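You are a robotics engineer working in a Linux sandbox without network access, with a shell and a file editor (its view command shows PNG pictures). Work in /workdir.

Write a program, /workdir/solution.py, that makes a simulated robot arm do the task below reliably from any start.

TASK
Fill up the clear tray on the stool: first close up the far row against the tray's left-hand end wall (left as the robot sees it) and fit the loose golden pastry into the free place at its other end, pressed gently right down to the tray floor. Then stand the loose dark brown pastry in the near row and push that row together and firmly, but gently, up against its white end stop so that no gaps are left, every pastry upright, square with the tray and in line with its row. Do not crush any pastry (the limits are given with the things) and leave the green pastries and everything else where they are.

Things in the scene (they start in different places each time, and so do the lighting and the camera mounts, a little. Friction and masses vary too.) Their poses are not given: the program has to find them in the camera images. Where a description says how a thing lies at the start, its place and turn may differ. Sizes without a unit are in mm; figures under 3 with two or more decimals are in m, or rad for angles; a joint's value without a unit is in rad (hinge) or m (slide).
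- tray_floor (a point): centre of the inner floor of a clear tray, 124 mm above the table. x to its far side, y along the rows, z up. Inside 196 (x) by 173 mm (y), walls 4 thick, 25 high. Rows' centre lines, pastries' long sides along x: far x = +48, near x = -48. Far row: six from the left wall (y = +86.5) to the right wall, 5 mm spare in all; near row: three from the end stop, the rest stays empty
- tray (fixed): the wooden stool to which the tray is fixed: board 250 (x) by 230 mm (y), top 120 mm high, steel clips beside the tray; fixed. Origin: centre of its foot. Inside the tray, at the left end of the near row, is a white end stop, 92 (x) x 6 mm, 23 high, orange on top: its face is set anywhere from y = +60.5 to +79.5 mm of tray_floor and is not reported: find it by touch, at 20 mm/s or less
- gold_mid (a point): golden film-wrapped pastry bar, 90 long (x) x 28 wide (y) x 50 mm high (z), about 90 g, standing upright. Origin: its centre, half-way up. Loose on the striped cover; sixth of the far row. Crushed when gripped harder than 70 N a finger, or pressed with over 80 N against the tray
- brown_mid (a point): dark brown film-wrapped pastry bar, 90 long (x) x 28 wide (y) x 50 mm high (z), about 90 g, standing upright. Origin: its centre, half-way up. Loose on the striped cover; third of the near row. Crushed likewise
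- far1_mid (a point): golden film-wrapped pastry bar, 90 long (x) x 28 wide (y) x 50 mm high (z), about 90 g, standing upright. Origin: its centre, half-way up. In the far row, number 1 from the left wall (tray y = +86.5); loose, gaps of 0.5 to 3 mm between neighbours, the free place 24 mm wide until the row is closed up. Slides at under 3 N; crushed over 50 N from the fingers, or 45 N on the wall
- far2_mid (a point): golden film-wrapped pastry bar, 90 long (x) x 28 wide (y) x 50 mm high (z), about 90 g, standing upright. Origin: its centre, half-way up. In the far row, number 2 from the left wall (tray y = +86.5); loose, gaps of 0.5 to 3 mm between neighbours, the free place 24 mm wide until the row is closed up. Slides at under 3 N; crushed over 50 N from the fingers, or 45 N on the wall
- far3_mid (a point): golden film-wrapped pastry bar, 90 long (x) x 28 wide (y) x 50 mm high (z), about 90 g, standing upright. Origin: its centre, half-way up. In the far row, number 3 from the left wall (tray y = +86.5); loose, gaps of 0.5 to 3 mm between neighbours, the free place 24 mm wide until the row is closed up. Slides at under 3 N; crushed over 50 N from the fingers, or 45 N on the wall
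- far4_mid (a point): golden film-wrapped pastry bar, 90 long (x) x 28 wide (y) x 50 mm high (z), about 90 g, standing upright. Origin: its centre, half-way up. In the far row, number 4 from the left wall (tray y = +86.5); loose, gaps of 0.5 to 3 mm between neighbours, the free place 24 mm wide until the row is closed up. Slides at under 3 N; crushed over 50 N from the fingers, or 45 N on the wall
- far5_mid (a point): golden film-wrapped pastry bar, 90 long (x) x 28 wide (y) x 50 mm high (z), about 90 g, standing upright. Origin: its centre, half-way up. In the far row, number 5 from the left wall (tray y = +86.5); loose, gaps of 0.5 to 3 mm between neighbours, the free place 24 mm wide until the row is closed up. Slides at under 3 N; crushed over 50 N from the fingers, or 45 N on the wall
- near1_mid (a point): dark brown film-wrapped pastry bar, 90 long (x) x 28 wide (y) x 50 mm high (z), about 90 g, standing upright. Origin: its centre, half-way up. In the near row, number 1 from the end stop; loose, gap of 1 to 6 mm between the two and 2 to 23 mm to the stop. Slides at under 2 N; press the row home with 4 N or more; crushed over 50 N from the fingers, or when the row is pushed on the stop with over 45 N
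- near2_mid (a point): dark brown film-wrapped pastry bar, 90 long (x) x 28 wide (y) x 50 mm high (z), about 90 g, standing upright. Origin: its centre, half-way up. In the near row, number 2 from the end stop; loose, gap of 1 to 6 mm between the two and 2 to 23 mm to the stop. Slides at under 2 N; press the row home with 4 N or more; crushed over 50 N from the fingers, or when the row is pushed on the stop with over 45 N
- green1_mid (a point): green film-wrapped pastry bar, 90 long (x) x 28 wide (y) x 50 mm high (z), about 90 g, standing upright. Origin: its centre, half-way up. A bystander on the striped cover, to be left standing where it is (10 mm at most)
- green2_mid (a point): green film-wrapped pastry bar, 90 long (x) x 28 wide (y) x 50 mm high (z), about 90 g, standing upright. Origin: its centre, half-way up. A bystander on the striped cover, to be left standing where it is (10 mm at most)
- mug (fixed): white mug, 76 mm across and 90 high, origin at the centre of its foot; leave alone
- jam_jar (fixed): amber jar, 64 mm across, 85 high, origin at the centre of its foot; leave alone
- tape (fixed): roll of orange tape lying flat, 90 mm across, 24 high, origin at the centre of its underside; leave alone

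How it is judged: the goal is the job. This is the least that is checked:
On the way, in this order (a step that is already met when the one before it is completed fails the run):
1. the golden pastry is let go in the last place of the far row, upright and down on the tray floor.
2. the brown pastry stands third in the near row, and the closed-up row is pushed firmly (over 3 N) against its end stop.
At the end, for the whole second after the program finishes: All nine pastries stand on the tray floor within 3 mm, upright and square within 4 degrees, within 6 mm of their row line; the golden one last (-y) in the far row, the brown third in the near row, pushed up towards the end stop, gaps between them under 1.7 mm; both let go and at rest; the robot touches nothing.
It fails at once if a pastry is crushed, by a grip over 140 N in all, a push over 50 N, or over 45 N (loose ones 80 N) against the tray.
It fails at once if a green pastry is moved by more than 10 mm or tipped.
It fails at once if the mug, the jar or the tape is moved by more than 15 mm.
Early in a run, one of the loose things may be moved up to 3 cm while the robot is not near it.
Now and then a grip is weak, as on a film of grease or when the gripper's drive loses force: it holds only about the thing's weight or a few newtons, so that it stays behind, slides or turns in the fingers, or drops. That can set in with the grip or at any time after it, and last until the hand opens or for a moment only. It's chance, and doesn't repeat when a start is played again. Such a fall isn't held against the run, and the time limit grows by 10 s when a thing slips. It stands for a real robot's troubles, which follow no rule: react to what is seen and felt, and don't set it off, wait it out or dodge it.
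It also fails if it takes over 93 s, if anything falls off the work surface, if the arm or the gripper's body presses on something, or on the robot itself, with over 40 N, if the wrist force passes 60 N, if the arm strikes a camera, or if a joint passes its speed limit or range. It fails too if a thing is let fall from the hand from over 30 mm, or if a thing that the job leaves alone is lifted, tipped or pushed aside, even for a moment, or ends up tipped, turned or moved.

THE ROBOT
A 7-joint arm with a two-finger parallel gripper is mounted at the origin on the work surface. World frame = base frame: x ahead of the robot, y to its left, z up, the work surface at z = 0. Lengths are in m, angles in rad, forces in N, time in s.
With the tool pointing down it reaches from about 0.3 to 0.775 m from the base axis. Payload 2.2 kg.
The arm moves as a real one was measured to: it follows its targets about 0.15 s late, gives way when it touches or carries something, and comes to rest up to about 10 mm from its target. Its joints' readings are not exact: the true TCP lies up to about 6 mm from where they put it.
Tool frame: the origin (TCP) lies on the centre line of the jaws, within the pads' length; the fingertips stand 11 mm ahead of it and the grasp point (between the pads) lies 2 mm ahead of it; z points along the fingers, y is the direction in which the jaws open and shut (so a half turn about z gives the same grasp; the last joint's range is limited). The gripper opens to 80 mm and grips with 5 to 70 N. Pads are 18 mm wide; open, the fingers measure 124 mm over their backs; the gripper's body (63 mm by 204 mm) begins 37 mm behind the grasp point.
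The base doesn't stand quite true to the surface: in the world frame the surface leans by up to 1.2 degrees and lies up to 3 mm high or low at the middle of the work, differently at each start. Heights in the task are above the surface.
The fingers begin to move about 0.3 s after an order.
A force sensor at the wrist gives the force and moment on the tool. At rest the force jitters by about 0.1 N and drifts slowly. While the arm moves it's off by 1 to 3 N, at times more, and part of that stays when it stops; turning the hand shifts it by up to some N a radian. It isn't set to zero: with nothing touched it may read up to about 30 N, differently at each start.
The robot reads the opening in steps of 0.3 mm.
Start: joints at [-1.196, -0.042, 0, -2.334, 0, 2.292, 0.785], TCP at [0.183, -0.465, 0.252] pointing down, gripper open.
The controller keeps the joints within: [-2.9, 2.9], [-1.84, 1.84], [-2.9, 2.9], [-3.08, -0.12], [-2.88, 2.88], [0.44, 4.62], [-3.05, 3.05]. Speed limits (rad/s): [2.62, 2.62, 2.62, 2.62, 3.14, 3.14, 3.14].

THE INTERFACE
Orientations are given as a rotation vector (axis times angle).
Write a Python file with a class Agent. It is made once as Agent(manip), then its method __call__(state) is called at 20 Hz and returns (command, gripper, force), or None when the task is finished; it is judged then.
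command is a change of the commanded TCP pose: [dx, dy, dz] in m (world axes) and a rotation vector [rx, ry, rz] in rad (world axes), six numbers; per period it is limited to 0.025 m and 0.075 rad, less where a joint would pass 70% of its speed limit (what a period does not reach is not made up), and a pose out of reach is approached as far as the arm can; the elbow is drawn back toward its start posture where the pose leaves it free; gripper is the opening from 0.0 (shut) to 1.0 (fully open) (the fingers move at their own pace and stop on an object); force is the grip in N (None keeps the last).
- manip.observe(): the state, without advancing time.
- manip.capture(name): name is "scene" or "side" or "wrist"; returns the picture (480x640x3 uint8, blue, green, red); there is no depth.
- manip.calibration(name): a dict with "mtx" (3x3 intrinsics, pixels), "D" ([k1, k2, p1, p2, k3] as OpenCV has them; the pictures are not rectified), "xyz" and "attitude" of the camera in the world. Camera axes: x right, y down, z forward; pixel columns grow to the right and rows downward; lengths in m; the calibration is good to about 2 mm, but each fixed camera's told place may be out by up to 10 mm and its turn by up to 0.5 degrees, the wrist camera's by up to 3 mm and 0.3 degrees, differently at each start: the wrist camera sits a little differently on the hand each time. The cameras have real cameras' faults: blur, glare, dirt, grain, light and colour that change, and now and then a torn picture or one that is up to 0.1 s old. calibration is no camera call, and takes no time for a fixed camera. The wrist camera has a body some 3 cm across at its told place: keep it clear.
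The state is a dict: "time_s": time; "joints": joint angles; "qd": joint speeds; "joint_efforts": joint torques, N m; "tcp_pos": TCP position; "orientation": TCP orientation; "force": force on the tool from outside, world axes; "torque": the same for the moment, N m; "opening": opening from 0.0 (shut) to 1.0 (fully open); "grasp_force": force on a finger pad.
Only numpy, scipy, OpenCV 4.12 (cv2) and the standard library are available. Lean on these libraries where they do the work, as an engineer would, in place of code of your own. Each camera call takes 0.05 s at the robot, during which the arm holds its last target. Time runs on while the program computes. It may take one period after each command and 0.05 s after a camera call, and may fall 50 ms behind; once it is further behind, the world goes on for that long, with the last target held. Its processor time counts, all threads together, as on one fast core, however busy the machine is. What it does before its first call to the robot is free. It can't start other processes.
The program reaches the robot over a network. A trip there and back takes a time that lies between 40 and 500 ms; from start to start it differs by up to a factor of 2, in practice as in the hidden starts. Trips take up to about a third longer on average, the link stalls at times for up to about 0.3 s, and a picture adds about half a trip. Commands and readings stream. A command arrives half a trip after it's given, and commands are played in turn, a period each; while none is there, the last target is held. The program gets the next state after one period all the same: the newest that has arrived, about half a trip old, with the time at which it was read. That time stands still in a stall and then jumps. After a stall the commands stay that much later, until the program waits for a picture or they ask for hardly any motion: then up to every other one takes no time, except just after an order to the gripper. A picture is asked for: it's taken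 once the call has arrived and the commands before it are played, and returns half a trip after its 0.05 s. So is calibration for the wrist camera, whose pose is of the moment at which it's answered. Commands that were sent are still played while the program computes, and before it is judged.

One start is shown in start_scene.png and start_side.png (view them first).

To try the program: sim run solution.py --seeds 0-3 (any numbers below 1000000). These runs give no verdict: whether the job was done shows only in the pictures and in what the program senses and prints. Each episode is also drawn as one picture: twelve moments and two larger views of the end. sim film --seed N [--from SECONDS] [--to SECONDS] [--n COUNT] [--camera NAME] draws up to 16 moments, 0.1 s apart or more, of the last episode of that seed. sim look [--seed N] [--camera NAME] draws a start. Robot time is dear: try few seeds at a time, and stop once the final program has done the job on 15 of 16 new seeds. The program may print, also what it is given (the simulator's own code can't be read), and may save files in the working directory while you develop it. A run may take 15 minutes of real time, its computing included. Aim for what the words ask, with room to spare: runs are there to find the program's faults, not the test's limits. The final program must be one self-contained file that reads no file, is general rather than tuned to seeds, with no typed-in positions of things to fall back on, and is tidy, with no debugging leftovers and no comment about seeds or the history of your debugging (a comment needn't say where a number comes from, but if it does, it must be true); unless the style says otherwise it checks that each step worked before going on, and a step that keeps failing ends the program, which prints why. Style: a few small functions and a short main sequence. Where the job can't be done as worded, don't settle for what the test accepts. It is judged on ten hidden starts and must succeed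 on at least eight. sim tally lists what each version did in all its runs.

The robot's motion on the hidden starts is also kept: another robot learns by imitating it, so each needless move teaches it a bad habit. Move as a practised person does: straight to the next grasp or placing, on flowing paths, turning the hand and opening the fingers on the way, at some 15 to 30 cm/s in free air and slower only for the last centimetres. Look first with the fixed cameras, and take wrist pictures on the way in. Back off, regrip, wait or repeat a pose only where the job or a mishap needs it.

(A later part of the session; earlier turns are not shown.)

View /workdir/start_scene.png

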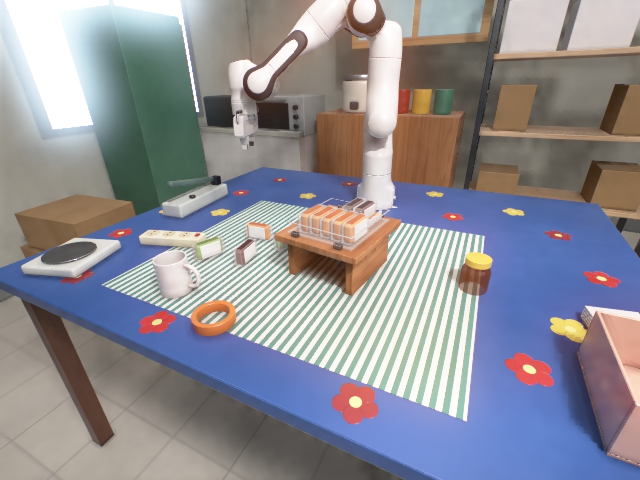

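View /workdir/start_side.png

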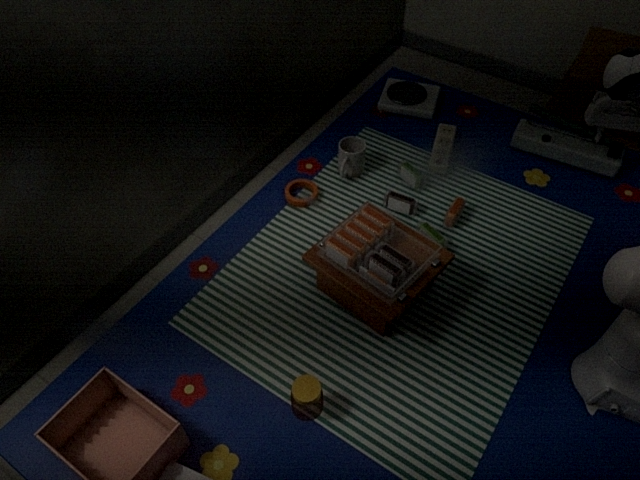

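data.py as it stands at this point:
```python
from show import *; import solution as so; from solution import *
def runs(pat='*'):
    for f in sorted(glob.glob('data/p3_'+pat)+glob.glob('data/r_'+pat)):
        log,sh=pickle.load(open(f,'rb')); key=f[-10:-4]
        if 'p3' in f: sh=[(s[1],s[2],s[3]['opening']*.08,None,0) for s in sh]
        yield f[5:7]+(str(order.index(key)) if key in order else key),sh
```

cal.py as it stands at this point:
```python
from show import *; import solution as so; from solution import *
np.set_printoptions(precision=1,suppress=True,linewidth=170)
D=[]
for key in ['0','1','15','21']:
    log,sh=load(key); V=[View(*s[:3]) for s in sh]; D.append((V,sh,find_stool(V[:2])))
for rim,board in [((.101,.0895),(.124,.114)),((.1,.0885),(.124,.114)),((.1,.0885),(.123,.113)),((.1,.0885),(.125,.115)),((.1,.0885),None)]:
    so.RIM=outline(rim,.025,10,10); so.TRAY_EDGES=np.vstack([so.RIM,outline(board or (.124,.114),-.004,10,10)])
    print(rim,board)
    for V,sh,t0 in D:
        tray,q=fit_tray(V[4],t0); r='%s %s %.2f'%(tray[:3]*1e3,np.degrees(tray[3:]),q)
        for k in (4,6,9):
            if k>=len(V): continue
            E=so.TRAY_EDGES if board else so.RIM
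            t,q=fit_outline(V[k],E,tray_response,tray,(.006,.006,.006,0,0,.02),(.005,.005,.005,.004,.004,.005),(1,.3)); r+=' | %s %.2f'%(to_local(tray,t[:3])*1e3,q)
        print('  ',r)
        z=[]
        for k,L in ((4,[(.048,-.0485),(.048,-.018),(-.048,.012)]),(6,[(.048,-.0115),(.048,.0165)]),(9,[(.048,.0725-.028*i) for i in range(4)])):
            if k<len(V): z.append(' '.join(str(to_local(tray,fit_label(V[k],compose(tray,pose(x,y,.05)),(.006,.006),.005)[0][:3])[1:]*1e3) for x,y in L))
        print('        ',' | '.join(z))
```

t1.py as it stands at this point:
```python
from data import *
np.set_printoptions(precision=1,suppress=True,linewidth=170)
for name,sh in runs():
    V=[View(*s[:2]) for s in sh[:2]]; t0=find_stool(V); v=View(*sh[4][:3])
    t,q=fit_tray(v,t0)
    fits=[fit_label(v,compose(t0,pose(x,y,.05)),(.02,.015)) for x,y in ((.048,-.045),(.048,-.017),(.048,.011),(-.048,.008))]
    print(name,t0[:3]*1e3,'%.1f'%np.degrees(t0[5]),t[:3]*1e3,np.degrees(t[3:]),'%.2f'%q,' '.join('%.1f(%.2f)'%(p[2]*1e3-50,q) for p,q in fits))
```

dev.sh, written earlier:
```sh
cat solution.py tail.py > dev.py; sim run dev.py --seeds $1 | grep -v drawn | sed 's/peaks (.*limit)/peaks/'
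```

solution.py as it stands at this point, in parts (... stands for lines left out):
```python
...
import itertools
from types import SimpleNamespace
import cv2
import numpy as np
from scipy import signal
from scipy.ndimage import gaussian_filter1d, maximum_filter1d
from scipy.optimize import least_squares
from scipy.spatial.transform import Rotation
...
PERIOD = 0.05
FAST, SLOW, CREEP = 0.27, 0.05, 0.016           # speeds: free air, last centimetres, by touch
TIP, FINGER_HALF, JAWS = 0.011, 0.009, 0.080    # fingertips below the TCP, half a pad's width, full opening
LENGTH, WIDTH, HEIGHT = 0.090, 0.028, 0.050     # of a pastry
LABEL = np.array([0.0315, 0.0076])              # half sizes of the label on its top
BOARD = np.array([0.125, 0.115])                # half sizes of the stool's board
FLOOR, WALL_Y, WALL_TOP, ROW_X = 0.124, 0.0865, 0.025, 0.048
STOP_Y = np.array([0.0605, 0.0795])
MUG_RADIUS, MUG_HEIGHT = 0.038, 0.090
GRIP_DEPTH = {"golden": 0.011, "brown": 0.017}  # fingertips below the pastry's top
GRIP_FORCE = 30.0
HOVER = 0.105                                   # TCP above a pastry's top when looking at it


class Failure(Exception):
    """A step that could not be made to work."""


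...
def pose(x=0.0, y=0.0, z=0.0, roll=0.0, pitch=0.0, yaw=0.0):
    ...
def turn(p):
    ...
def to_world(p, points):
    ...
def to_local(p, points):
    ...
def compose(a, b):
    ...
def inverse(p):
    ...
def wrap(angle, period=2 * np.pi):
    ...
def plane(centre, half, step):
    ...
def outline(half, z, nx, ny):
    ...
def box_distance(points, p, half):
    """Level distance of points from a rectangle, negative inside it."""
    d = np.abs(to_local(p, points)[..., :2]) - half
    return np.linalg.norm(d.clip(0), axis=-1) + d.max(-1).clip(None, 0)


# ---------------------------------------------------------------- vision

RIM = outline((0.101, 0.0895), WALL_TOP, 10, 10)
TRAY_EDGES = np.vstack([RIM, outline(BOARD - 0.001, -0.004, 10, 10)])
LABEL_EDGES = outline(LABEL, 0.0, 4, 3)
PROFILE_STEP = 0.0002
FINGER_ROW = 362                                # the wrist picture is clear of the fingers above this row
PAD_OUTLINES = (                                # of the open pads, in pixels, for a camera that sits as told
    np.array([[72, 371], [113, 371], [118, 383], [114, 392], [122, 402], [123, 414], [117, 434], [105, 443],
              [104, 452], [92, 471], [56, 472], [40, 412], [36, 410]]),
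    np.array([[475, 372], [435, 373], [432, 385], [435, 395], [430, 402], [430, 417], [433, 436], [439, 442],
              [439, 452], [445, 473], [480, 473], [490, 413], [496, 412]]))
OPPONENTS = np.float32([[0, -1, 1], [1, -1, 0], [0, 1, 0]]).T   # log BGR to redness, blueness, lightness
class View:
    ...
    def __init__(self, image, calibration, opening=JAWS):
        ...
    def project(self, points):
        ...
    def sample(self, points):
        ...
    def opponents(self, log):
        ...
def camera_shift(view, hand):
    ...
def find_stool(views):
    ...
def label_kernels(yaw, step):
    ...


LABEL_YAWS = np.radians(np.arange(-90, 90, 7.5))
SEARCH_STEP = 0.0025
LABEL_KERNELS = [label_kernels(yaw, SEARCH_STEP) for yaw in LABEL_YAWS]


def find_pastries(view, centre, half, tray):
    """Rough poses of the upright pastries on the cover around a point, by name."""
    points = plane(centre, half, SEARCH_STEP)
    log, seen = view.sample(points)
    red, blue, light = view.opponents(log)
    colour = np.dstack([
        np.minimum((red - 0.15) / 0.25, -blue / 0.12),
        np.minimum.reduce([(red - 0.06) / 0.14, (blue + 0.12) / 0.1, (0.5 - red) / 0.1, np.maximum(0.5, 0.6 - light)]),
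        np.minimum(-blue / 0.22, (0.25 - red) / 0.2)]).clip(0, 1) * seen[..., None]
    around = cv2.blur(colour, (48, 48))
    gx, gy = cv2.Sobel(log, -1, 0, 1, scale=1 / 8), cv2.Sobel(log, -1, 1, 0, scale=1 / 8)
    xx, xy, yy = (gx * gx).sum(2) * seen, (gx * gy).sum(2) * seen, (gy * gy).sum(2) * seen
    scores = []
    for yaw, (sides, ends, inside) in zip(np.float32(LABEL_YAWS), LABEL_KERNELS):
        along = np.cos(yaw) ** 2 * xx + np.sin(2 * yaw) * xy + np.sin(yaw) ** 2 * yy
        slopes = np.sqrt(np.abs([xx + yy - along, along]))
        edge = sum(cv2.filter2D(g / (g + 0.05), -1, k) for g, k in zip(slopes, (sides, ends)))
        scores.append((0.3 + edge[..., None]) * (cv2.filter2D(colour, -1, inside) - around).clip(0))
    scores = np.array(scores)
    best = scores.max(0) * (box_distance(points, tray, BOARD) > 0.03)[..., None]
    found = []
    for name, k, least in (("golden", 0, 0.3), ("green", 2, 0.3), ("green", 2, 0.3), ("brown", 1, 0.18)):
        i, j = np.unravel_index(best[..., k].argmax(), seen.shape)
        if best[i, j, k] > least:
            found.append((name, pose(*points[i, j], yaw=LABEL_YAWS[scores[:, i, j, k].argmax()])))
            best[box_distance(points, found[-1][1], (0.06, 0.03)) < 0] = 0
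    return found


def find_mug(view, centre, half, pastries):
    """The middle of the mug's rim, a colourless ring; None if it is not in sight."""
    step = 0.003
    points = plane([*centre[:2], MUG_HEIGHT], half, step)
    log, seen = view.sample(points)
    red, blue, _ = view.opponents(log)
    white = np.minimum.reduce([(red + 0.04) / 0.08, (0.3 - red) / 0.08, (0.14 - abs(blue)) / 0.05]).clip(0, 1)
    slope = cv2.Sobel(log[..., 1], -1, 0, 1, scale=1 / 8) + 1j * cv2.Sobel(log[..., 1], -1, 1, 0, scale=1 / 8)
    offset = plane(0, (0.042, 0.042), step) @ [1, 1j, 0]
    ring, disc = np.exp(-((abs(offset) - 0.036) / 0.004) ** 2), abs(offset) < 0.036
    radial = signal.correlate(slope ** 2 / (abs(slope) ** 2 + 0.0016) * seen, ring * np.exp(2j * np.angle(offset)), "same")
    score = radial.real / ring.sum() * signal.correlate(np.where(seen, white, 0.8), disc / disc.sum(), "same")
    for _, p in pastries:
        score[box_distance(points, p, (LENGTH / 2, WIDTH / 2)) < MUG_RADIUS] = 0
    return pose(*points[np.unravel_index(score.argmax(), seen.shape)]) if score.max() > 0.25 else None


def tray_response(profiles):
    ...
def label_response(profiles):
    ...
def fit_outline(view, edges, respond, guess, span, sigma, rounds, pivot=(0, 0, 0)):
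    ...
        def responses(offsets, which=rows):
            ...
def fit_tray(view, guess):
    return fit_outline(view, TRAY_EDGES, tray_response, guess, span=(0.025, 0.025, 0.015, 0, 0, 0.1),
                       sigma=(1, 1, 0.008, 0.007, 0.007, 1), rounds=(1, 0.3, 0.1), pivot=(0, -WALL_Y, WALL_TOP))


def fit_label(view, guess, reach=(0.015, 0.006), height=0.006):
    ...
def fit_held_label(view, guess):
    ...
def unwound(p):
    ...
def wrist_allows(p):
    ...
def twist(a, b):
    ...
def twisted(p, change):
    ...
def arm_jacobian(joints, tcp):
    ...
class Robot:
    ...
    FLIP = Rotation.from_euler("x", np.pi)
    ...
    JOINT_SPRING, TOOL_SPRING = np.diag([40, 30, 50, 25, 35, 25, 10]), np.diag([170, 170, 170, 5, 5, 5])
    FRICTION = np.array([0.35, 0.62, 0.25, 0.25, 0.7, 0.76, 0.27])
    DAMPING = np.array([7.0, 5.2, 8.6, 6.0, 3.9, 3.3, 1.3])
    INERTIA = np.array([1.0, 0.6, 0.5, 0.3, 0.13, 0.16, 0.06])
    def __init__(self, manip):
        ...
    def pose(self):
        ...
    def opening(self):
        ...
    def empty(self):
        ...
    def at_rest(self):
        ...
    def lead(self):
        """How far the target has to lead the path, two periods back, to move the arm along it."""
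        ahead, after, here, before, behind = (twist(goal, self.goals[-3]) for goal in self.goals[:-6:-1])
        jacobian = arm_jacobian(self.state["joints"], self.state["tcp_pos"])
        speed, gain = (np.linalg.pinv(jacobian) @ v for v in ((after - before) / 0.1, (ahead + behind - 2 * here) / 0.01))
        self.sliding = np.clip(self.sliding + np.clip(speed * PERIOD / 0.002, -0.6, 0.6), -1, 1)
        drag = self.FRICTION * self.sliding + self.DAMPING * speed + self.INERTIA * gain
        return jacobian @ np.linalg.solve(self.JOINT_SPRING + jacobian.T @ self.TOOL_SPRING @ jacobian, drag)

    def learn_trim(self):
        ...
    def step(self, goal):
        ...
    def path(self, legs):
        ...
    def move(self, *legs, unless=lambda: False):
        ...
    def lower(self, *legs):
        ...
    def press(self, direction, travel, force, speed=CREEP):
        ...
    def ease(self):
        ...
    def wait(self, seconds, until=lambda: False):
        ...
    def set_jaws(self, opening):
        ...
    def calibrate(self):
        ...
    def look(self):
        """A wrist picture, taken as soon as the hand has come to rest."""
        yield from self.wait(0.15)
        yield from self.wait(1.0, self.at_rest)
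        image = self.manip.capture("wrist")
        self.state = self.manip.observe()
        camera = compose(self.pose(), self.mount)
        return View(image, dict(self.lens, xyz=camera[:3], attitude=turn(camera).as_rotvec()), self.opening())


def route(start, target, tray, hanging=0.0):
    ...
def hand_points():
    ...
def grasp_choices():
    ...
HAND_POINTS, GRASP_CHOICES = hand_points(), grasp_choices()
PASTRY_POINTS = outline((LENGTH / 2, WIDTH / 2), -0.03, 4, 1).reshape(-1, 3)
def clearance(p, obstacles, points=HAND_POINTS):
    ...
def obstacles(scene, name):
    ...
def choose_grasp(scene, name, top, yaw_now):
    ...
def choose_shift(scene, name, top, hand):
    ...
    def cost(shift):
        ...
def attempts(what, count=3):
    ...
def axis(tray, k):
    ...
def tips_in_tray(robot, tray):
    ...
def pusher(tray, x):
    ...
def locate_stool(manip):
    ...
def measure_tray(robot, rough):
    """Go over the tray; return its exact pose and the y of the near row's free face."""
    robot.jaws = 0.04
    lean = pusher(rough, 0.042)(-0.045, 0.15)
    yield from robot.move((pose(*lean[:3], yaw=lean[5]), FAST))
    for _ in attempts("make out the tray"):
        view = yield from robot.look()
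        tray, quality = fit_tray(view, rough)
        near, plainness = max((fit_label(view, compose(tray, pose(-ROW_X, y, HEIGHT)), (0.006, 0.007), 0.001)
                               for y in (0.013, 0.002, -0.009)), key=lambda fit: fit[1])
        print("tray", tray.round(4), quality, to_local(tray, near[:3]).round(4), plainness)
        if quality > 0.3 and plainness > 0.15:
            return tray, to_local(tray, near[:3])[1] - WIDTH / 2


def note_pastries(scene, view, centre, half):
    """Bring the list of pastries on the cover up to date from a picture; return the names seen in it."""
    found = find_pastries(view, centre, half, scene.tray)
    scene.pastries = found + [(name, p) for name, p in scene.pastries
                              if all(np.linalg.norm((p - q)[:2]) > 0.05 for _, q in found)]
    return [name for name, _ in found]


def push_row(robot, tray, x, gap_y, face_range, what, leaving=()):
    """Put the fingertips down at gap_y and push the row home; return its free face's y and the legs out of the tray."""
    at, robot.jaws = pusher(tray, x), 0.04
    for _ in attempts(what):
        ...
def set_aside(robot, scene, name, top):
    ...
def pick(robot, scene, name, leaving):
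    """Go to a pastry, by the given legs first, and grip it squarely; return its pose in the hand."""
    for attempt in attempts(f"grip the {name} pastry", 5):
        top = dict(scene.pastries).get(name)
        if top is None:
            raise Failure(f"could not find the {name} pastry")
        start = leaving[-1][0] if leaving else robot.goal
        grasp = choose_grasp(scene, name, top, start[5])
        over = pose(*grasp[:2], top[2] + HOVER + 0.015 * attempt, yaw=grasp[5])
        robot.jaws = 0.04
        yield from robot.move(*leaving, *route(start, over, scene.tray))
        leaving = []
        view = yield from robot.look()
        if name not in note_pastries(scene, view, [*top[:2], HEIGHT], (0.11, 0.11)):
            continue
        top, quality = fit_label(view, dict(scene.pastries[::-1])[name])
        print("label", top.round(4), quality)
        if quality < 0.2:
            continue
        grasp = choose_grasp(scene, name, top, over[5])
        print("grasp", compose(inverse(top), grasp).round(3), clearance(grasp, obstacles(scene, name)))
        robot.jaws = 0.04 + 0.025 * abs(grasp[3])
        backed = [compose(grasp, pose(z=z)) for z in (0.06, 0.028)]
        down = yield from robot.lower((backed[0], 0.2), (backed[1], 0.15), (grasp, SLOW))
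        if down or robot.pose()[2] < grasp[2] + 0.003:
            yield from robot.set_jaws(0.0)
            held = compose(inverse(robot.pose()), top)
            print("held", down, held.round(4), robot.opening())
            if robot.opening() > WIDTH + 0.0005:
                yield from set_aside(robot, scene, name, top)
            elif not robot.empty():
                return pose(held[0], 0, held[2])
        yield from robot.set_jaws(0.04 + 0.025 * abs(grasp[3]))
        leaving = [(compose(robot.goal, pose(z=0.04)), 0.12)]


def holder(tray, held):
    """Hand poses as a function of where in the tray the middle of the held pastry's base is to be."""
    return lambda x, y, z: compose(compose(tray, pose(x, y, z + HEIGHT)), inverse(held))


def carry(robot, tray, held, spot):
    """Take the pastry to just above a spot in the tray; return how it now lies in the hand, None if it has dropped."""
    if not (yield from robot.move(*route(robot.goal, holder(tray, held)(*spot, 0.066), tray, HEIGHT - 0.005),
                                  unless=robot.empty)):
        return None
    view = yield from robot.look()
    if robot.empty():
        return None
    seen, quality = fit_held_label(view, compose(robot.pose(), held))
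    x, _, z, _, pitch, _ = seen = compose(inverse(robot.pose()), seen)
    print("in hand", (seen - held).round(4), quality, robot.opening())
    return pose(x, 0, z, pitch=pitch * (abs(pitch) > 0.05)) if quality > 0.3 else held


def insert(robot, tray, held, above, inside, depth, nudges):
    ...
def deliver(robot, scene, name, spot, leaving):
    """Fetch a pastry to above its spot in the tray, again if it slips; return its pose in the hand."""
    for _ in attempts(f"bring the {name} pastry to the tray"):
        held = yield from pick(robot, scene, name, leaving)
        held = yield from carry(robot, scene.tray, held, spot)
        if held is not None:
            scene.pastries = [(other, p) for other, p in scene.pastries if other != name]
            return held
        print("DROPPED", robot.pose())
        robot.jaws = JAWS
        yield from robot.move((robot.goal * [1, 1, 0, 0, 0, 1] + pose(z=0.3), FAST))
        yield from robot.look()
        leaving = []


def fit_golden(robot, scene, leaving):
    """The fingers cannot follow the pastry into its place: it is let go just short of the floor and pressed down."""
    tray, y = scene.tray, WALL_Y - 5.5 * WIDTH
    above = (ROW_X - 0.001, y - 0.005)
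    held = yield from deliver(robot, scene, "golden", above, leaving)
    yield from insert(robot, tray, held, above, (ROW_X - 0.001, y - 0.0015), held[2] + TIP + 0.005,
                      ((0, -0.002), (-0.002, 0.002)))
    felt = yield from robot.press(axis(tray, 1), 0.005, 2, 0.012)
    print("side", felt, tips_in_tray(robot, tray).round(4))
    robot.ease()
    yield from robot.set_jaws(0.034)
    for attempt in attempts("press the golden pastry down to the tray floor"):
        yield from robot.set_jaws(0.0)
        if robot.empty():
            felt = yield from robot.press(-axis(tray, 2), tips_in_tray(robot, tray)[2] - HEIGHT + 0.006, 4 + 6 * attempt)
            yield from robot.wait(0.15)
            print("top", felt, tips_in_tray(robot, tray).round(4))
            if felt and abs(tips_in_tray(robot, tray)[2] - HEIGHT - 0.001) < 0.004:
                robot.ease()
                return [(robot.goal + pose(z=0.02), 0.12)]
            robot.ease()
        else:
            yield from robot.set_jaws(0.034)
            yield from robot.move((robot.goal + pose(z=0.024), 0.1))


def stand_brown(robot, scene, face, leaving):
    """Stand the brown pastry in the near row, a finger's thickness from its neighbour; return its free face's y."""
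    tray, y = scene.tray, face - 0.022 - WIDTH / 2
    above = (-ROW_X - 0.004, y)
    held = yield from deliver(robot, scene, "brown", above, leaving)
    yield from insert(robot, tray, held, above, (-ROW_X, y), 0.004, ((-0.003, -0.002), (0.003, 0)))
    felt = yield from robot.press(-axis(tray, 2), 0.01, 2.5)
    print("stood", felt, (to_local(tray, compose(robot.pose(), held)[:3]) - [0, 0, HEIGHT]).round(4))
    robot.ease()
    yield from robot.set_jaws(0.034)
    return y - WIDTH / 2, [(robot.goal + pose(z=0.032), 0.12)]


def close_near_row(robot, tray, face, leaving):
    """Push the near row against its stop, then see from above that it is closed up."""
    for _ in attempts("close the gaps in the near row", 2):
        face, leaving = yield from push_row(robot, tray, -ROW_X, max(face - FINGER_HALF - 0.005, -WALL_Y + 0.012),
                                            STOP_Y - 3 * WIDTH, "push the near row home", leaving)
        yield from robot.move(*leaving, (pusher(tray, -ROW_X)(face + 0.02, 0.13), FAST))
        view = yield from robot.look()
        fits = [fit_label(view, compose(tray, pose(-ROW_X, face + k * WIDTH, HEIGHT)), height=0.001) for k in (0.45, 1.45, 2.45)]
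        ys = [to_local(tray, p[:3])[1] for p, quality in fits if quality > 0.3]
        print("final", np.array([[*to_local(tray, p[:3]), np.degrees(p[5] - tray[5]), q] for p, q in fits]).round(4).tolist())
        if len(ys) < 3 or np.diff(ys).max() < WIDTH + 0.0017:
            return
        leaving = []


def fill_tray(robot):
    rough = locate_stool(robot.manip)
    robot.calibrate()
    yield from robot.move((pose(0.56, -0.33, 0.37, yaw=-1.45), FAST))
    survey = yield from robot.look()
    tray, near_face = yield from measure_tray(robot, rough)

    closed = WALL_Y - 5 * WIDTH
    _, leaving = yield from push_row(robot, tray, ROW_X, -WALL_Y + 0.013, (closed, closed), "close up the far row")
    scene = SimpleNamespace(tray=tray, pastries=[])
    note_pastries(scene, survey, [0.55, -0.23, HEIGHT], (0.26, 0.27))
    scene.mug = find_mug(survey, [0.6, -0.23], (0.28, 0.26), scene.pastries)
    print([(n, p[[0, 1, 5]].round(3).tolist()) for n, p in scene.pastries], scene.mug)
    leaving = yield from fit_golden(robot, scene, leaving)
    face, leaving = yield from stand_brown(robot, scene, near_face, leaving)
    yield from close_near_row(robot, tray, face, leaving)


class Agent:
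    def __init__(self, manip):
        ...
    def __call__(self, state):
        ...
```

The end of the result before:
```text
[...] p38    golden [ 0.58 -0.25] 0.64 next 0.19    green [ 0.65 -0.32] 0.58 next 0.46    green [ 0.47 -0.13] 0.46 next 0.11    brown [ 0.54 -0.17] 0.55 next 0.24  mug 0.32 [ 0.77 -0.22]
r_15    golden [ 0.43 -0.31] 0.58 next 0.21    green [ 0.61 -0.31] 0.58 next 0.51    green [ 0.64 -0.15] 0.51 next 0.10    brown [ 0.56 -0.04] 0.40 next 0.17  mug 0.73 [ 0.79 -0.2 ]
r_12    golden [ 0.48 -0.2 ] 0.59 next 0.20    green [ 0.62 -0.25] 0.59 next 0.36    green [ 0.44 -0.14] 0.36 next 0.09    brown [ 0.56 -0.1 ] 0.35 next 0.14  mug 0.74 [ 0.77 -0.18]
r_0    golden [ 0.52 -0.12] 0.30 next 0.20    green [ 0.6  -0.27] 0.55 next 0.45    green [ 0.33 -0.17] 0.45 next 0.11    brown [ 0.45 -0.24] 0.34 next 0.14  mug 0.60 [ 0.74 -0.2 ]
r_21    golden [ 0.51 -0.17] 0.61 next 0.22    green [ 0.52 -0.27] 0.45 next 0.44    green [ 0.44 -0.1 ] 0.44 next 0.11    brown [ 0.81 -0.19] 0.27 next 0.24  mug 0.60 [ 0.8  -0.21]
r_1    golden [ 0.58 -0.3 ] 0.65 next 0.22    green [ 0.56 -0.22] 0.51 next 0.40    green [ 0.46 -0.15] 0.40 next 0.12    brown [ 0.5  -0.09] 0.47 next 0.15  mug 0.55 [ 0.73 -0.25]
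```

```bash
cd /workdir && cat > cal.py <<'E'
from data import *
import itertools
np.set_printoptions(precision=1,suppress=True,linewidth=170)
D=[]
for name,sh in runs():
    V=[View(*s[:2]) for s in sh[:2]]; t0=find_stool(V); v=View(*sh[4][:3])
    t,q=fit_outline(v,TRAY_EDGES,tray_response,t0+pose(z=.002),(0.025, 0.025, 0.006, 0, 0, 0.1),(1, 1, 0.004, 0.007, 0.007, 1),(1,.3,.1),(0,-WALL_Y,WALL_TOP))
    v2=View(*sh[5][:3]) if name[0]=='p' else View(*sh[6][:3])
    print(name,t[:3]*1e3,q); D.append((v,v2,t))
for rz,bx,bz,rx in [(.025,.124,-.004,.101),(.025,.125,-.004,.101),(.025,.125,-.004,.1),(.029,.125,-.004,.1),(.029,.125,-.007,.1),(.025,.125,-.007,.1),(.025,.125,-.01,.1),(.027,.1245,-.006,.1),(.025,.1255,-.01,.1),(.025,.1255,-.014,.1)]:
    E=np.vstack([outline((rx,rx-.0115),rz,10,10),outline((bx,bx-.01),bz,10,10)]); R=[]
    for v,v2,t in D:
        a,q=fit_outline(v,E,tray_response,t,(.004,.004,.004,0,0,.02),(1,1,.008,.007,.007,1),(1,.3),(0,-WALL_Y,WALL_TOP))
        b,q2=fit_outline(v2,E,tray_response,a,(.005,.005,.008,0,0,.02),(.005,.005,.008,.004,.004,.005),(1,.3),(.1,-WALL_Y,WALL_TOP))
        R.append(np.r_[q*100,q2*100,to_local(t,a[:3])*1e3,np.degrees(a[3:5]),to_local(a,b[:3])*1e3])
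    print(rz,bx,bz,rx,np.mean(R,0),np.std(R,0)[2:])
E
python3 cal.py
```

```text
p37 [591.7 118.4 126.9] 0.4104455312093099
p311 [611.9  61.9 121.4] 0.4215822063508581
p315 [593.8 130.1 124.6] 0.45702037811279295
p312 [605.8 106.9 127.1] 0.41525789896647136
p321 [492.2 250.2 127.6] 0.3515886767157193
p34 [591.   68.  125.5] 0.45933411916097006
p319 [497.3 182.1 122.9] 0.41649784025598746
p38 [559.1 328.  126.4] 0.4210888435100687
r_15 [590.9 130.2 123. ] 0.4173274993896484
r_12 [602.2 106.9 134.8] 0.37475573006322827
r_0 [562.6 257.2 129.3] 0.397785363373933
r_21 [491.9 251.  127.4] 0.4025204522269113
r_1 [511.9 276.3 126.4] 0.41680032235604747
0.025 0.124 -0.004 0.101 [42.8 39.7 -0.2 -0.2  0.4 -0.6 -0.4 -1.6  1.7  8.4] [0.5 0.2 1.7 0.3 0.3 2.1 1.4 3.8]
0.025 0.125 -0.004 0.101 [41.4 40.7  0.2  0.1 -1.1 -0.6 -0.  -2.6  1.2  5.2] [0.4 0.3 1.3 0.3 0.3 1.7 1.5 4.1]
0.025 0.125 -0.004 0.1 [38.8 41.8  0.1 -0.7 -0.2 -0.4 -0.  -1.9  0.8 -1.4] [1.  0.3 1.9 0.3 0.3 2.1 1.3 3.2]
0.029 0.125 -0.004 0.1 [46.1 42.7  0.  -0.8 -1.9 -0.3 -0.3 -1.7  1.  -2.1] [0.5 0.3 1.6 0.3 0.3 1.9 1.4 3.5]
0.029 0.125 -0.007 0.1 [46.  41.9 -0.  -0.9 -0.6 -0.3 -0.3 -1.7  1.1 -1.3] [0.4 0.3 1.3 0.3 0.3 1.7 1.4 3.5]
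0.025 0.125 -0.007 0.1 [44.  42.5  0.4 -0.7  0.7 -0.3 -0.2 -2.1  1.  -1. ] [0.6 0.3 1.4 0.3 0.3 1.6 1.4 3.1]
0.025 0.125 -0.01 0.1 [46.7 42.4  0.2 -0.9  1.8 -0.4 -0.4 -1.9  1.  -1.2] [0.6 0.3 2.  0.3 0.3 1.4 1.4 2.1]
0.027 0.1245 -0.006 0.1 [47.4 42.6  0.1 -1.  -0.1 -0.5 -0.5 -1.6  1.2  0.2] [0.5 0.3 1.2 0.3 0.3 1.4 1.4 2.4]
0.025 0.1255 -0.01 0.1 [45.5 43.   0.2 -0.7  1.3 -0.3 -0.4 -2.2  0.8 -3.2] [0.7 0.3 2.  0.3 0.3 1.5 1.4 2.6]
0.025 0.1255 -0.014 0.1 [41.5 41.4  0.3 -0.6  2.7 -0.1 -0.2 -2.2  1.  -1.3] [0.6 0.3 2.2 0.2 0.3 1.4 1.5 3.9]
```

```bash
cd /workdir && cat > ed.py <<'E'
s=open('solution.py').read()
def rep(a,b):
    global s
    assert s.count(a)==1,a
    s=s.replace(a,b)
rep('''RIM = outline((0.101, 0.0895), WALL_TOP, 10, 10)
TRAY_EDGES = np.vstack([RIM, outline(BOARD - 0.001, -0.004, 10, 10)])''','''RIM = outline((0.100, 0.0885), WALL_TOP, 10, 10)
TRAY_EDGES = np.vstack([RIM, outline(BOARD, -0.009, 10, 10)])   # the board's edge is rounded: its outline lies low''')
rep('''    return fit_outline(view, TRAY_EDGES, tray_response, guess, span=(0.025, 0.025, 0.015, 0, 0, 0.1),
                       sigma=(1, 1, 0.008, 0.007, 0.007, 1), rounds=(1, 0.3, 0.1), pivot=(0, -WALL_Y, WALL_TOP))
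''','''    return fit_outline(view, TRAY_EDGES, tray_response, guess + pose(z=0.003), span=(0.025, 0.025, 0.008, 0, 0, 0.1),
                       sigma=(1, 1, 0.003, 0.007, 0.007, 1), rounds=(1, 0.3, 0.1), pivot=(0, -WALL_Y, WALL_TOP))


def refit_tray(view, tray):
    """Correct the tray's place from close above its far right-hand corner."""
    closer, quality = fit_outline(view, TRAY_EDGES, tray_response, tray, span=(0.005, 0.005, 0.001, 0, 0, 0.01),
                                  sigma=(1, 1, 1e-4, 1e-4, 1e-4, 0.003), rounds=(1, 0.3), pivot=(0.1, -WALL_Y, WALL_TOP))
    print("refit", to_local(tray, closer[:3]), closer[5] - tray[5], quality)
    return closer if quality > 0.25 else tray
''')
open('solution.py','w').write(s)
E
python3 ed.py; cat > t1.py <<'E'
from data import *
np.set_printoptions(precision=1,suppress=True,linewidth=170)
so.print=lambda *a:print('   ',a[1]*1e3,'%.2f %.2f'%(np.degrees(a[2]),a[3]))
for name,sh in runs():
    V=[View(*s[:2]) for s in sh[:2]]; t0=find_stool(V); v=View(*sh[4][:3])
    t,q=fit_tray(v,t0)
    t2,q2=fit_outline(v,TRAY_EDGES,tray_response,t0,(0.025, 0.025, 0.02, 0, 0, 0.1),(1, 1, 0.008, 0.007, 0.007, 1),(1,.3,.1),(0,-WALL_Y,WALL_TOP))
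    print(name,t[:3]*1e3,np.degrees(t[3:]),'%.2f'%q,t2[:3]*1e3,'%.2f'%q2,end='')
    so.refit_tray(View(*sh[5][:3]) if name[0]=='p' else View(*sh[6][:3]),t)
E
python3 t1.py
```

```text
p37 [591.5 117.8 128.7] [ 0.2 -0.2 -4.1] 0.44 [591.3 117.7 129.2] 0.44    [-3.5  1.3  0. ] -0.08 0.43
p311 [612.   61.4 123.2] [-0.4 -0.4 -8.1] 0.49 [611.9  61.3 123.6] 0.49    [-3.2 -3.1  0. ] -0.17 0.46
p315 [593.5 129.4 126.8] [ 0.1 -0.5 -7.8] 0.48 [593.5 129.5 126.7] 0.48    [-4.4  3.6  0. ] -0.10 0.46
p312 [605.8 105.8 129.3] [-0.4 -0.5 -5.1] 0.47 [605.7 105.9 129.6] 0.47    [-2.   2.1  0.1] -0.29 0.45
p321 [492.2 250.2 129.6] [-0.4 -0.1 -6.7] 0.46 [492.2 250.2 129.8] 0.46    [0.8 0.6 0. ] -0.28 0.42
p34 [590.8  67.4 128.6] [-0.1 -0.3 -7. ] 0.49 [590.7  67.4 128.6] 0.49    [-2.3  1.2  0. ] -0.03 0.42
p319 [497.1 181.1 125. ] [ 0.  -0.5 -7.5] 0.46 [497.2 181.1 125.1] 0.47    [-3.4  0.7  0. ] -0.27 0.47
p38 [559.4 327.  128.9] [-0.3 -0.1  6.9] 0.49 [559.3 327.  129. ] 0.49    [-1.   2.4  0. ] -0.17 0.45
r_15 [591.2 129.5 124.9] [ 0.4  0.1 -8. ] 0.44 [593.5 129.4 116.5] 0.40    [-2.2  0.3 -0. ] -0.01 0.37
r_12 [605.5 106.3 127.6] [-0.5 -0.3 -5.3] 0.41 [607.5 106.2 121.2] 0.40    [-2.4  1.3  0. ] 0.07 0.38
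r_0 [562.9 256.6 131.3] [ 0.1 -0.3 -8.5] 0.43 [562.6 256.6 131.6] 0.44    [-2.8  1.2  0. ] 0.25 0.35
r_21 [492.  249.9 129.7] [-0.4  0.1 -7. ] 0.49 [491.9 249.9 129.7] 0.49    [-0.   0.2 -0. ] 0.16 0.34
r_1 [512.4 275.3 128.6] [-0.2  0.1 10.2] 0.52 [512.4 275.3 128.7] 0.51    [-1.2  1.7  0. ] 0.07 0.37
```

```bash
cd /workdir && cat > ed.py <<'E'
s=open('solution.py').read()
def rep(a,b):
    global s
    assert s.count(a)==1,a
    s=s.replace(a,b)
rep('''def find_pastries(view, centre, half, tray):
    """Rough poses of the upright pastries on the cover around a point, by name."""
    points = plane(centre, half, SEARCH_STEP)''','''def find_pastries(view, centre, half, scene, expected):
    """Rough poses of the upright pastries on the cover around a point, by name; expected ones may be fainter."""
    points = plane([*centre[:2], HEIGHT], half, SEARCH_STEP)''')
rep('''    best = scores.max(0) * (box_distance(points, tray, BOARD) > 0.03)[..., None]
''','''    free = (box_distance(points, scene.tray, BOARD) > 0.02) & (np.linalg.norm(points, axis=2) < REACH)
    if scene.mug is not None:
        free &= box_distance(points, scene.mug, 0) > MUG_RADIUS + WIDTH / 2
    best = scores.max(0) * free[..., None]
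''')
rep("if best[i, j, k] > least:","if best[i, j, k] > least * (0.6 if name in expected else 1):")
rep("def find_mug(view, centre, half, pastries):","def find_mug(view, centre, half):")
rep('''    for _, p in pastries:
        score[box_distance(points, p, (LENGTH / 2, WIDTH / 2)) < MUG_RADIUS] = 0
''','')
rep("score.max() > 0.25","score.max() > 0.36")
rep("HOVER = 0.105 ","REACH = 0.775\nHOVER = 0.105 ")
rep('''        speed, gain = (np.linalg.pinv(jacobian) @ v for v in ((after - before) / 0.1, (ahead + behind - 2 * here) / 0.01))
''','''        to_joints = jacobian.T @ np.linalg.inv(jacobian @ jacobian.T + 0.001 * np.eye(6))
        speed, gain = to_joints @ (after - before) / 0.1, to_joints @ (ahead + behind - 2 * here) / 0.01
''')
rep('''        yield from self.wait(1.0, self.at_rest)
''','''        yield from self.wait(1.0, self.at_rest)
        if not self.at_rest():  # commands beyond the arm's speed or reach were cut short: make them up
            self.sent, self.trim = twisted(self.sent, twist(self.pose(), self.goal) - self.trim), np.zeros(6)
            yield from self.wait(1.0, self.at_rest)
''')
rep("lean = pusher(rough, 0.042)","lean = pusher(rough, 0.028)")
rep('''def note_pastries(scene, view, centre, half):
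    """Bring the list of pastries on the cover up to date from a picture; return the names seen in it."""
    found = find_pastries(view, centre, half, scene.tray)
    scene.pastries = found + [(name, p) for name, p in scene.pastries
                              if all(np.linalg.norm((p - q)[:2]) > 0.05 for _, q in found)]
    return [name for name, _ in found]
''','''def note_pastries(scene, view, centre, half, *expected):
    """Bring the list of pastries on the cover up to date from a picture; the expected ones are looked for afresh."""
    found = find_pastries(view, centre, half, scene, expected)
    scene.pastries = found + [(name, p) for name, p in scene.pastries
                              if name not in expected and all(np.linalg.norm((p - q)[:2]) > 0.05 for _, q in found)]


def search(robot, scene, name):
    """Look for a pastry that is not where it was thought to be: from higher up, then all over the cover."""
    robot.jaws = JAWS
    for spot in (robot.goal[:2], (0.45, -0.15), (0.62, -0.2)):
        yield from robot.move(*route(robot.goal, pose(*spot, 0.32, yaw=robot.goal[5]), scene.tray))
        note_pastries(scene, (yield from robot.look()), spot, (0.25, 0.25), name)
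        if name in dict(scene.pastries):
            return
    raise Failure(f"could not find the {name} pastry standing on the cover")
''')
rep('''        top = dict(scene.pastries).get(name)
        if top is None:
            raise Failure(f"could not find the {name} pastry")
''','''        if name not in dict(scene.pastries):
            yield from robot.move(*leaving)
            yield from search(robot, scene, name)
            leaving = []
        top = dict(scene.pastries)[name]
''')
rep('''        if name not in note_pastries(scene, view, [*top[:2], HEIGHT], (0.11, 0.11)):
            continue
        top, quality = fit_label(view, dict(scene.pastries[::-1])[name])
''','''        note_pastries(scene, view, top, (0.11, 0.11), name)
        if name not in dict(scene.pastries):
            continue
        top, quality = fit_label(view, dict(scene.pastries)[name])
''')
rep('''def carry(robot, tray, held, spot):''','''def carry(robot, scene, name, held, spot):''')
rep('''    if not (yield from robot.move(*route(robot.goal, holder(tray, held)(*spot, 0.066), tray, HEIGHT - 0.005),
                                  unless=robot.empty)):''','''    legs = route(robot.goal, holder(scene.tray, held)(*spot, 0.066), scene.tray, HEIGHT - 0.005)
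    if not (yield from robot.move(*legs, unless=robot.empty)):''')
rep('''    seen, quality = fit_held_label(view,''','''    if name == "golden":
        scene.tray = refit_tray(view, scene.tray)
    view.opening = JAWS     # the held pastry hides the fingers, not they it
    seen, quality = fit_held_label(view,''')
rep("carry(robot, scene.tray, held, spot)","carry(robot, scene, name, held, spot)")
rep('''        if held is not None:
            scene.pastries = [(other, p) for other, p in scene.pastries if other != name]
            return held
        print("DROPPED", robot.pose())
        robot.jaws = JAWS
        yield from robot.move((robot.goal * [1, 1, 0, 0, 0, 1] + pose(z=0.3), FAST))
        yield from robot.look()
''','''        scene.pastries = [(other, p) for other, p in scene.pastries if other != name]
        if held is not None:
            return held
        print("DROPPED", robot.pose())
''')
rep('''    tray, y = scene.tray, WALL_Y - 5.5 * WIDTH
    above = (ROW_X - 0.001, y - 0.005)
    held = yield from deliver(robot, scene, "golden", above, leaving)
    yield from insert(robot, tray, held, above, (ROW_X - 0.001, y - 0.0015), held[2] + TIP + 0.005,''','''    y = WALL_Y - 5.5 * WIDTH
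    above = (ROW_X, y - 0.0025)
    held = yield from deliver(robot, scene, "golden", above, leaving)
    tray = scene.tray
    yield from insert(robot, tray, held, above, (ROW_X, y - 0.001), held[2] + TIP + 0.003,''')
rep("[2] - HEIGHT - 0.001) < 0.004","[2] - HEIGHT) < 0.004")
rep("above = (-ROW_X - 0.004, y)","above = (-ROW_X - 0.002, y)")
rep('''    note_pastries(scene, survey, [0.55, -0.23, HEIGHT], (0.26, 0.27))
    scene.mug = find_mug(survey, [0.6, -0.23], (0.28, 0.26), scene.pastries)
''','''    note_pastries(scene, survey, (0.53, -0.23), (0.25, 0.27), "golden", "brown")
''')
rep("SimpleNamespace(tray=tray, pastries=[])","SimpleNamespace(tray=tray, pastries=[], mug=find_mug(survey, (0.6, -0.23), (0.28, 0.26)))")
rep("close_near_row(robot, tray, face, leaving)\n\n","close_near_row(robot, scene.tray, face, leaving)\n\n")
open('solution.py','w').write(s)
E
python3 ed.py; cat > brief.sh <<'E'
bash dev.sh $1 > last.txt; cat last.txt | cut -c1-210
E
bash brief.sh 12,21,100,101,102,103
```

```text
seed 12: ran (41.02 s, 0.67 s of it while the program computed)
  peaks: {'wrist_N': 9.95, 'joint_speed': 0.51}
  printed:
    5.03 tray [ 0.6055  0.1062  0.1279 -0.0089 -0.0085 -0.0931] 0.4815 [-0.0502  0.0108  0.0499] 0.3109
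    7.13 down True -0.0725 0.013
    9.08 pushed True -0.0487
    9.08 [('golden', [0.483, -0.2, -0.524]), ('green', [0.62, -0.25, 0.393]), ('green', [0.438, -0.143, 0.131]), ('brown', [0.558, -0.1, 0.654])] [ 0.768 -0.176  0.09   0.     0.     0.   ]
    11.99 label [ 0.4852 -0.1947  0.0534 -0.      0.     -0.5033] 0.4654
    11.99 grasp [-0.  0.  0.  0.  0. -0.] 0.014
    14.10 held True [ 0.0003  0.0001 -0.0009 -0.0007 -0.002   0.0002] 0.0276
    14.24 DIP 18.7219 27.6343
    16.62 refit [-0.0024  0.0014  0.    ] 0.0003 0.3742
    16.62 in hand [-0.001   0.0001 -0.0004 -0.0001 -0.0009  0.0005] 0.6053 0.0276
    18.16 inserted True [ 0.0481 -0.0703  0.0131] [ 0.0489 -0.0704  0.0535] 0.0276
    18.91 side False [ 0.0488 -0.0653  0.0522]
    20.87 top True [ 0.0484 -0.0653  0.0507]
    22.68 label [ 0.5591 -0.0916  0.0559 -0.      0.      0.6356] 0.5581
    22.68 grasp [-0.024 -0.    -0.006 -0.     0.     0.   ] 0.0083
    25.12 held True [ 0.0238  0.0003  0.0052  0.0002 -0.0007 -0.0006] 0.0276
    27.71 in hand [ 0.001   0.0004 -0.0009  0.0001  0.0079  0.0151] 0.7344 0.0276
    29.55 inserted True [-0.0486 -0.04    0.0056] [-0.0735 -0.0398  0.0404] 0.0276
    30.36 stood True [-0.0473 -0.039  -0.0006]
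    34.00 down True -0.0674 0.0136
    37.91 pushed True -0.0111
    39.63 final [[-0.0458, -0.0007, 0.0502, -0.2197, 0.6445], [-0.0486, 0.0277, 0.0493, 0.3086, 0.4899], [-0.0501, 0.056, 0.0491, 0.7474, 0.5822]]
    39.63 key 1.2170
seed 21: ran (49.0 s, 0.67 s of it while the program computed)
  peaks: {'wrist_N': 19.45, 'joint_speed': 0.42}
  printed:
    6.27 tray [ 0.4932  0.2506  0.13   -0.0081  0.0004 -0.123 ] 0.5666 [-0.0488  0.0122  0.0485] 0.6462
    10.75 down True -0.0739 0.014
    12.55 pushed True -0.0503
    12.55 [('golden', [0.513, -0.168, 1.44]), ('green', [0.52, -0.268, -0.131]), ('green', [0.442, -0.1, 0.131]), ('brown', [0.658, -0.268, 0.916])] [ 0.798 -0.212  0.09   0.     0.     0.   ]
    15.55 label [ 0.5167 -0.1604  0.055   0.     -0.      1.4731] 0.4179
    15.55 grasp [ 0.     0.    -0.     0.     0.    -3.142] 0.0182
    17.60 held True [ 0.0006  0.0001 -0.0003 -0.0004  0.0065 -3.1349] 0.0276
    20.51 refit [-0.0005 -0.0001 -0.    ] 0.0045 0.356
    20.51 in hand [-0.0026  0.0003  0.0017  0.0001 -0.0178  0.0106] 0.6617 0.0276
    21.96 inserted False [ 0.0481 -0.0693  0.0195] [ 0.0501 -0.0694  0.0572] 0.0276
    23.81 inserted False [ 0.0436 -0.0644  0.0459] [ 0.0456 -0.0644  0.0836] 0.0276
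    25.71 inserted True [ 0.0453 -0.0685  0.0146] [ 0.0473 -0.0685  0.0522] 0.0276
    26.11 side True [ 0.0466 -0.0658  0.0509]
    27.96 top True [ 0.0475 -0.0665  0.0492]
    30.62 label [ 0.6979 -0.241   0.0565 -0.     -0.      0.8537] 0.702
    30.62 grasp [ 0.    -0.    -0.006  0.     0.     0.   ] 0.0152
    32.83 held True [-0.0001 -0.0001  0.006  -0.0018  0.0028  0.004 ] 0.0276
    36.34 in hand [ 0.0018 -0.0001  0.0012  0.      0.0068  0.0022] 0.7451 0.0276
    38.19 inserted True [-0.0485 -0.0382  0.0055] [-0.0503 -0.0381  0.0372] 0.0276
    38.69 stood True [-0.048  -0.0379  0.001 ]
    42.29 down True -0.0649 0.0138
    45.89 pushed True -0.0128
    47.61 final [[-0.0457, -0.0009, 0.0506, -0.009, 0.7223], [-0.049, 0.0266, 0.049, 0.0711, 0.7298], [-0.0496, 0.0549, 0.0489, -0.083, 0.6673]]
    47.61 key 1.2265
seed 100: ran (41.95 s, 0.64 s of it while the program computed)
  peaks: {'wrist_N': 10.64, 'joint_speed': 0.47}
  printed:
    5.12 tray [ 0.6232  0.1033  0.1272 -0.0055  0.0002 -0.1432] 0.4432 [-0.0488  0.0116  0.0483] 0.5157
    7.19 down True -0.0728 0.0131
    9.24 pushed True -0.0488
    9.24 [('golden', [0.442, -0.243, 0.262]), ('green', [0.575, -0.272, 0.393]), ('green', [0.49, -0.115, 0.131]), ('brown', [0.64, -0.182, -0.785])] [ 0.804 -0.242  0.09   0.     0.     0.   ]
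    12.82 label [ 0.4481 -0.2373  0.0557 -0.      0.      0.2903] 0.4444
    12.82 grasp [ 0.  0. -0.  0.  0.  0.] 0.0397
    14.91 held True [-0.     -0.0003 -0.0005  0.0058 -0.0081 -0.0011] 0.0276
    17.55 refit [-0.001   0.0006 -0.    ] 0.0022 0.3664
    17.55 in hand [-0.0001 -0.0002 -0.0021  0.0001 -0.0092  0.0018] 0.4978 0.0276
    19.10 inserted True [ 0.0483 -0.0696  0.0117] [ 0.0484 -0.0696  0.0533] 0.0276
    19.80 side True [ 0.0482 -0.0648  0.0524]
    21.85 top True [ 0.047  -0.065   0.0495]
    24.09 label [ 0.6429 -0.1729  0.0531  0.      0.     -0.8644] 0.4649
    24.09 grasp [-0.     0.    -0.006  0.     0.     0.   ] 0.0311
    26.28 held True [-0.0004 -0.0001  0.0056 -0.0009 -0.0022 -0.0096] 0.0276
    29.17 in hand [-0.0009 -0.0002  0.0018 -0.     -0.0028 -0.0039] 0.5746 0.0276
    30.92 inserted True [-0.0484 -0.0384  0.0043] [-0.047  -0.0384  0.0359] 0.0276
    31.32 stood True [-0.0484 -0.0382  0.0011]
    34.92 down True -0.0663 0.0132
    38.82 pushed True -0.0116
    40.56 final [[-0.048, -0.0009, 0.0493, -0.3103, 0.6025], [-0.0498, 0.027, 0.0487, -0.5305, 0.5669], [-0.0479, 0.0554, 0.0484, 0.4442, 0.5712]]
    40.56 key 1.2559
seed 101: ran (46.98 s, 0.66 s of it while the program computed)
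  peaks: {'wrist_N': 17.24, 'joint_speed': 0.38}
  printed:
    5.88 tray [ 0.5527  0.2612  0.1221 -0.0063 -0.0108  0.0585] 0.4736 [-0.047   0.0127  0.0498] 0.5084
    7.92 down True -0.0737 0.0139
    9.93 pushed True -0.05
    9.93 [('golden', [0.53, -0.278, -0.131]), ('green', [0.428, -0.262, -0.131]), ('green', [0.468, -0.1, 0.131]), ('brown', [0.595, -0.178, 0.131])] [ 0.705 -0.185  0.09   0.     0.     0.   ]
    13.42 label [ 0.5318 -0.2719  0.0506 -0.      0.     -0.1408] 0.4865
    13.42 grasp [-0.  0. -0.  0.  0. -0.] 0.0346
    15.51 held True [-0.0002 -0.001  -0.0002 -0.0034 -0.0006  0.0122] 0.0276
    18.68 refit [-0.0022 -0.0008  0.    ] -0.0019 0.3808
    18.68 in hand [-0.0013  0.0004 -0.0013  0.0001 -0.0083  0.0097] 0.6873 0.0276
    20.03 inserted False [ 0.0492 -0.0697  0.0226] [ 0.0508 -0.0698  0.063 ] 0.0276
    21.78 inserted False [ 0.0443 -0.064   0.0472] [ 0.0458 -0.0639  0.0877] 0.0276
    23.73 inserted True [ 0.0456 -0.0686  0.0117] [ 0.0472 -0.0686  0.0522] 0.0276
    24.48 side True [ 0.0473 -0.0641  0.0524]
    26.23 top True [ 0.0472 -0.0637  0.0514]
    28.52 label [ 0.5987 -0.1434  0.0515 -0.      0.      0.2097] 0.5395
    28.52 grasp [ 0.     0.    -0.006  0.     0.     0.   ] 0.0155
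    30.66 held True [-0.0001 -0.0004  0.0052 -0.0049  0.0008  0.0033] 0.0276
    33.58 in hand [ 0.0007  0.0002  0.0012  0.0001 -0.0011 -0.001 ] 0.578 0.0276
    35.38 inserted True [-0.0484 -0.0378  0.0053] [-0.049  -0.0379  0.038 ] 0.0276
    35.93 stood True [-0.048  -0.0376 -0.0005]
    39.53 down True -0.0654 0.0134
    43.83 pushed True -0.0028
    45.57 final [[-0.0452, 0.0079, 0.0502, 0.506, 0.6833], [-0.0474, 0.0364, 0.0493, 1.6245, 0.6034], [-0.0479, 0.0644, 0.0492, 1.2704, 0.5427]]
    45.57 key 1.2421
seed 102: ran (50.9 s, 0.71 s of it while the program computed)
  peaks: {'wrist_N': 11.59, 'joint_speed': 0.51}
  printed:
    5.28 tray [ 0.5985  0.2058  0.1268  0.0014 -0.0073 -0.0482] 0.4712 [-0.048   0.0123  0.0493] 0.5631
    7.29 down True -0.0733 0.0136
    9.34 pushed True -0.0491
    9.34 [('golden', [0.503, -0.213, -0.785]), ('green', [0.43, -0.275, 0.0]), ('brown', [0.595, -0.075, 0.916])] [ 0.717 -0.131  0.09   0.     0.     0.   ]
    12.49 label [ 0.483  -0.2087  0.0471  0.     -0.     -0.686 ] 0.4778
    12.49 grasp [ 0. -0. -0. -0.  0. -0.] 0.0126
    14.58 held True [-0.     -0.0003  0.0013 -0.0007 -0.0021  0.0013] 0.0276
    17.75 refit [-0.0004  0.0009 -0.    ] -0.0021 0.3562
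    17.75 in hand [-0.0023 -0.0001 -0.0009 -0.0001  0.0002 -0.0049] 0.5812 0.0276
    19.24 inserted True [ 0.0482 -0.0686  0.0152] [ 0.0505 -0.0686  0.0537] 0.0276
    19.90 side True [ 0.0502 -0.0656  0.0521]
    21.80 top True [ 0.05   -0.0656  0.0497]
    24.57 label [ 0.5975 -0.0617  0.0492  0.      0.      0.8954] 0.6375
    24.57 grasp [-0.     0.002 -0.008 -0.18   0.    -0.   ] 0.0042
    28.68 held True [-0.0001 -0.0035  0.0072  0.1816 -0.0027 -0.0008] 0.03
    28.68 aside [-0.01    0.0173  0.      0.      0.      0.    ]
    32.03 label [ 0.5919 -0.0449  0.0505 -0.      0.      0.8965] 0.6214
    32.03 grasp [ 0.     0.    -0.006 -0.     0.     0.   ] 0.0085
    34.23 held True [ 0.     -0.0004  0.0057 -0.0041  0.0038  0.0004] 0.0276
    36.91 in hand [ 0.002  -0.0003 -0.      0.     -0.0155  0.0007] 0.6915 0.0276
    38.80 inserted True [-0.0485 -0.0383  0.0058] [-0.0506 -0.0383  0.0391] 0.0276
    39.40 stood True [-0.0478 -0.0377  0.0004]
    43.26 down True -0.0658 0.0134
    47.50 pushed True -0.0072
    49.51 final [[-0.0469, 0.0027, 0.051, 0.3734, 0.6351], [-0.0493, 0.0307, 0.0497, 0.0425, 0.5539], [-0.0486, 0.0599, 0.0496, 0.2701, 0.5334]]
    49.51 key 1.2461
seed 103: ran (47.58 s, 0.73 s of it while the program computed)
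  peaks: {'wrist_N': 10.71, 'joint_speed': 0.45}
  printed:
    4.77 tray [ 0.509   0.0536  0.1233 -0.0014 -0.0046  0.1463] 0.471 [-0.0498  0.0099  0.0493] 0.308
    6.84 down True -0.0721 0.0106
    8.84 pushed True -0.0491
    8.84 [('golden', [0.415, -0.358, -0.131]), ('green', [0.602, -0.31, 0.262]), ('green', [0.578, -0.125, -0.262]), ('brown', [0.44, -0.173, 0.131])] [ 0.717 -0.203  0.09   0.     0.     0.   ]
    12.08 label [ 0.4177 -0.3514  0.0464 -0.      0.     -0.0445] 0.598
    12.08 grasp [ 0. -0.  0.  0.  0.  0.] 0.0304
    14.22 held True [ 0.0002 -0.0002 -0.001  -0.0008 -0.0015 -0.0002] 0.0276
    17.04 refit [-0.0002  0.0009 -0.    ] 0.0001 0.3535
    17.04 in hand [-0.0007  0.0005 -0.0016 -0.     -0.0039 -0.0169] 0.5371 0.0276
    18.59 inserted True [ 0.0474 -0.0696  0.0119] [ 0.0479 -0.0696  0.0535] 0.0276
    19.24 side True [ 0.0493 -0.065   0.0518]
    21.24 top True [ 0.0466 -0.0648  0.0504]
    23.07 label [ 0.4555 -0.1411  0.0467 -0.      0.      0.0909] 0.5093
    23.07 grasp [ 0.    -0.005 -0.014  0.52   0.     0.   ] 0.001
    25.39 held True [-0.0009  0.0094  0.0094 -0.524   0.0075  0.0015] 0.0392
    25.39 aside [-0.    -0.045  0.     0.     0.     0.   ]
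    29.42 label [ 0.4559 -0.1937  0.0473 -0.      0.      0.1024] 0.5974
    29.42 grasp [ 0.     0.    -0.006 -0.     0.     0.   ] 0.0196
    31.70 held True [ 0.0002 -0.0002  0.0043  0.0012 -0.0018 -0.0011] 0.0276
    34.32 in hand [ 0.0015 -0.0007  0.0018  0.     -0.0081  0.0181] 0.6092 0.0276
    36.12 inserted True [-0.0486 -0.0406  0.0056] [-0.0503 -0.0406  0.0385] 0.0276
    36.67 stood True [-0.0479 -0.0403 -0.    ]
    40.27 down True -0.0676 0.0134
    44.42 pushed True -0.0072
    46.18 final [[-0.0492, 0.0027, 0.0487, 0.2206, 0.6908], [-0.0504, 0.0314, 0.0479, 0.6848, 0.5263], [-0.0498, 0.0582, 0.0479, 0.2644, 0.4791]]
    46.18 key 1.2110
6 run
```

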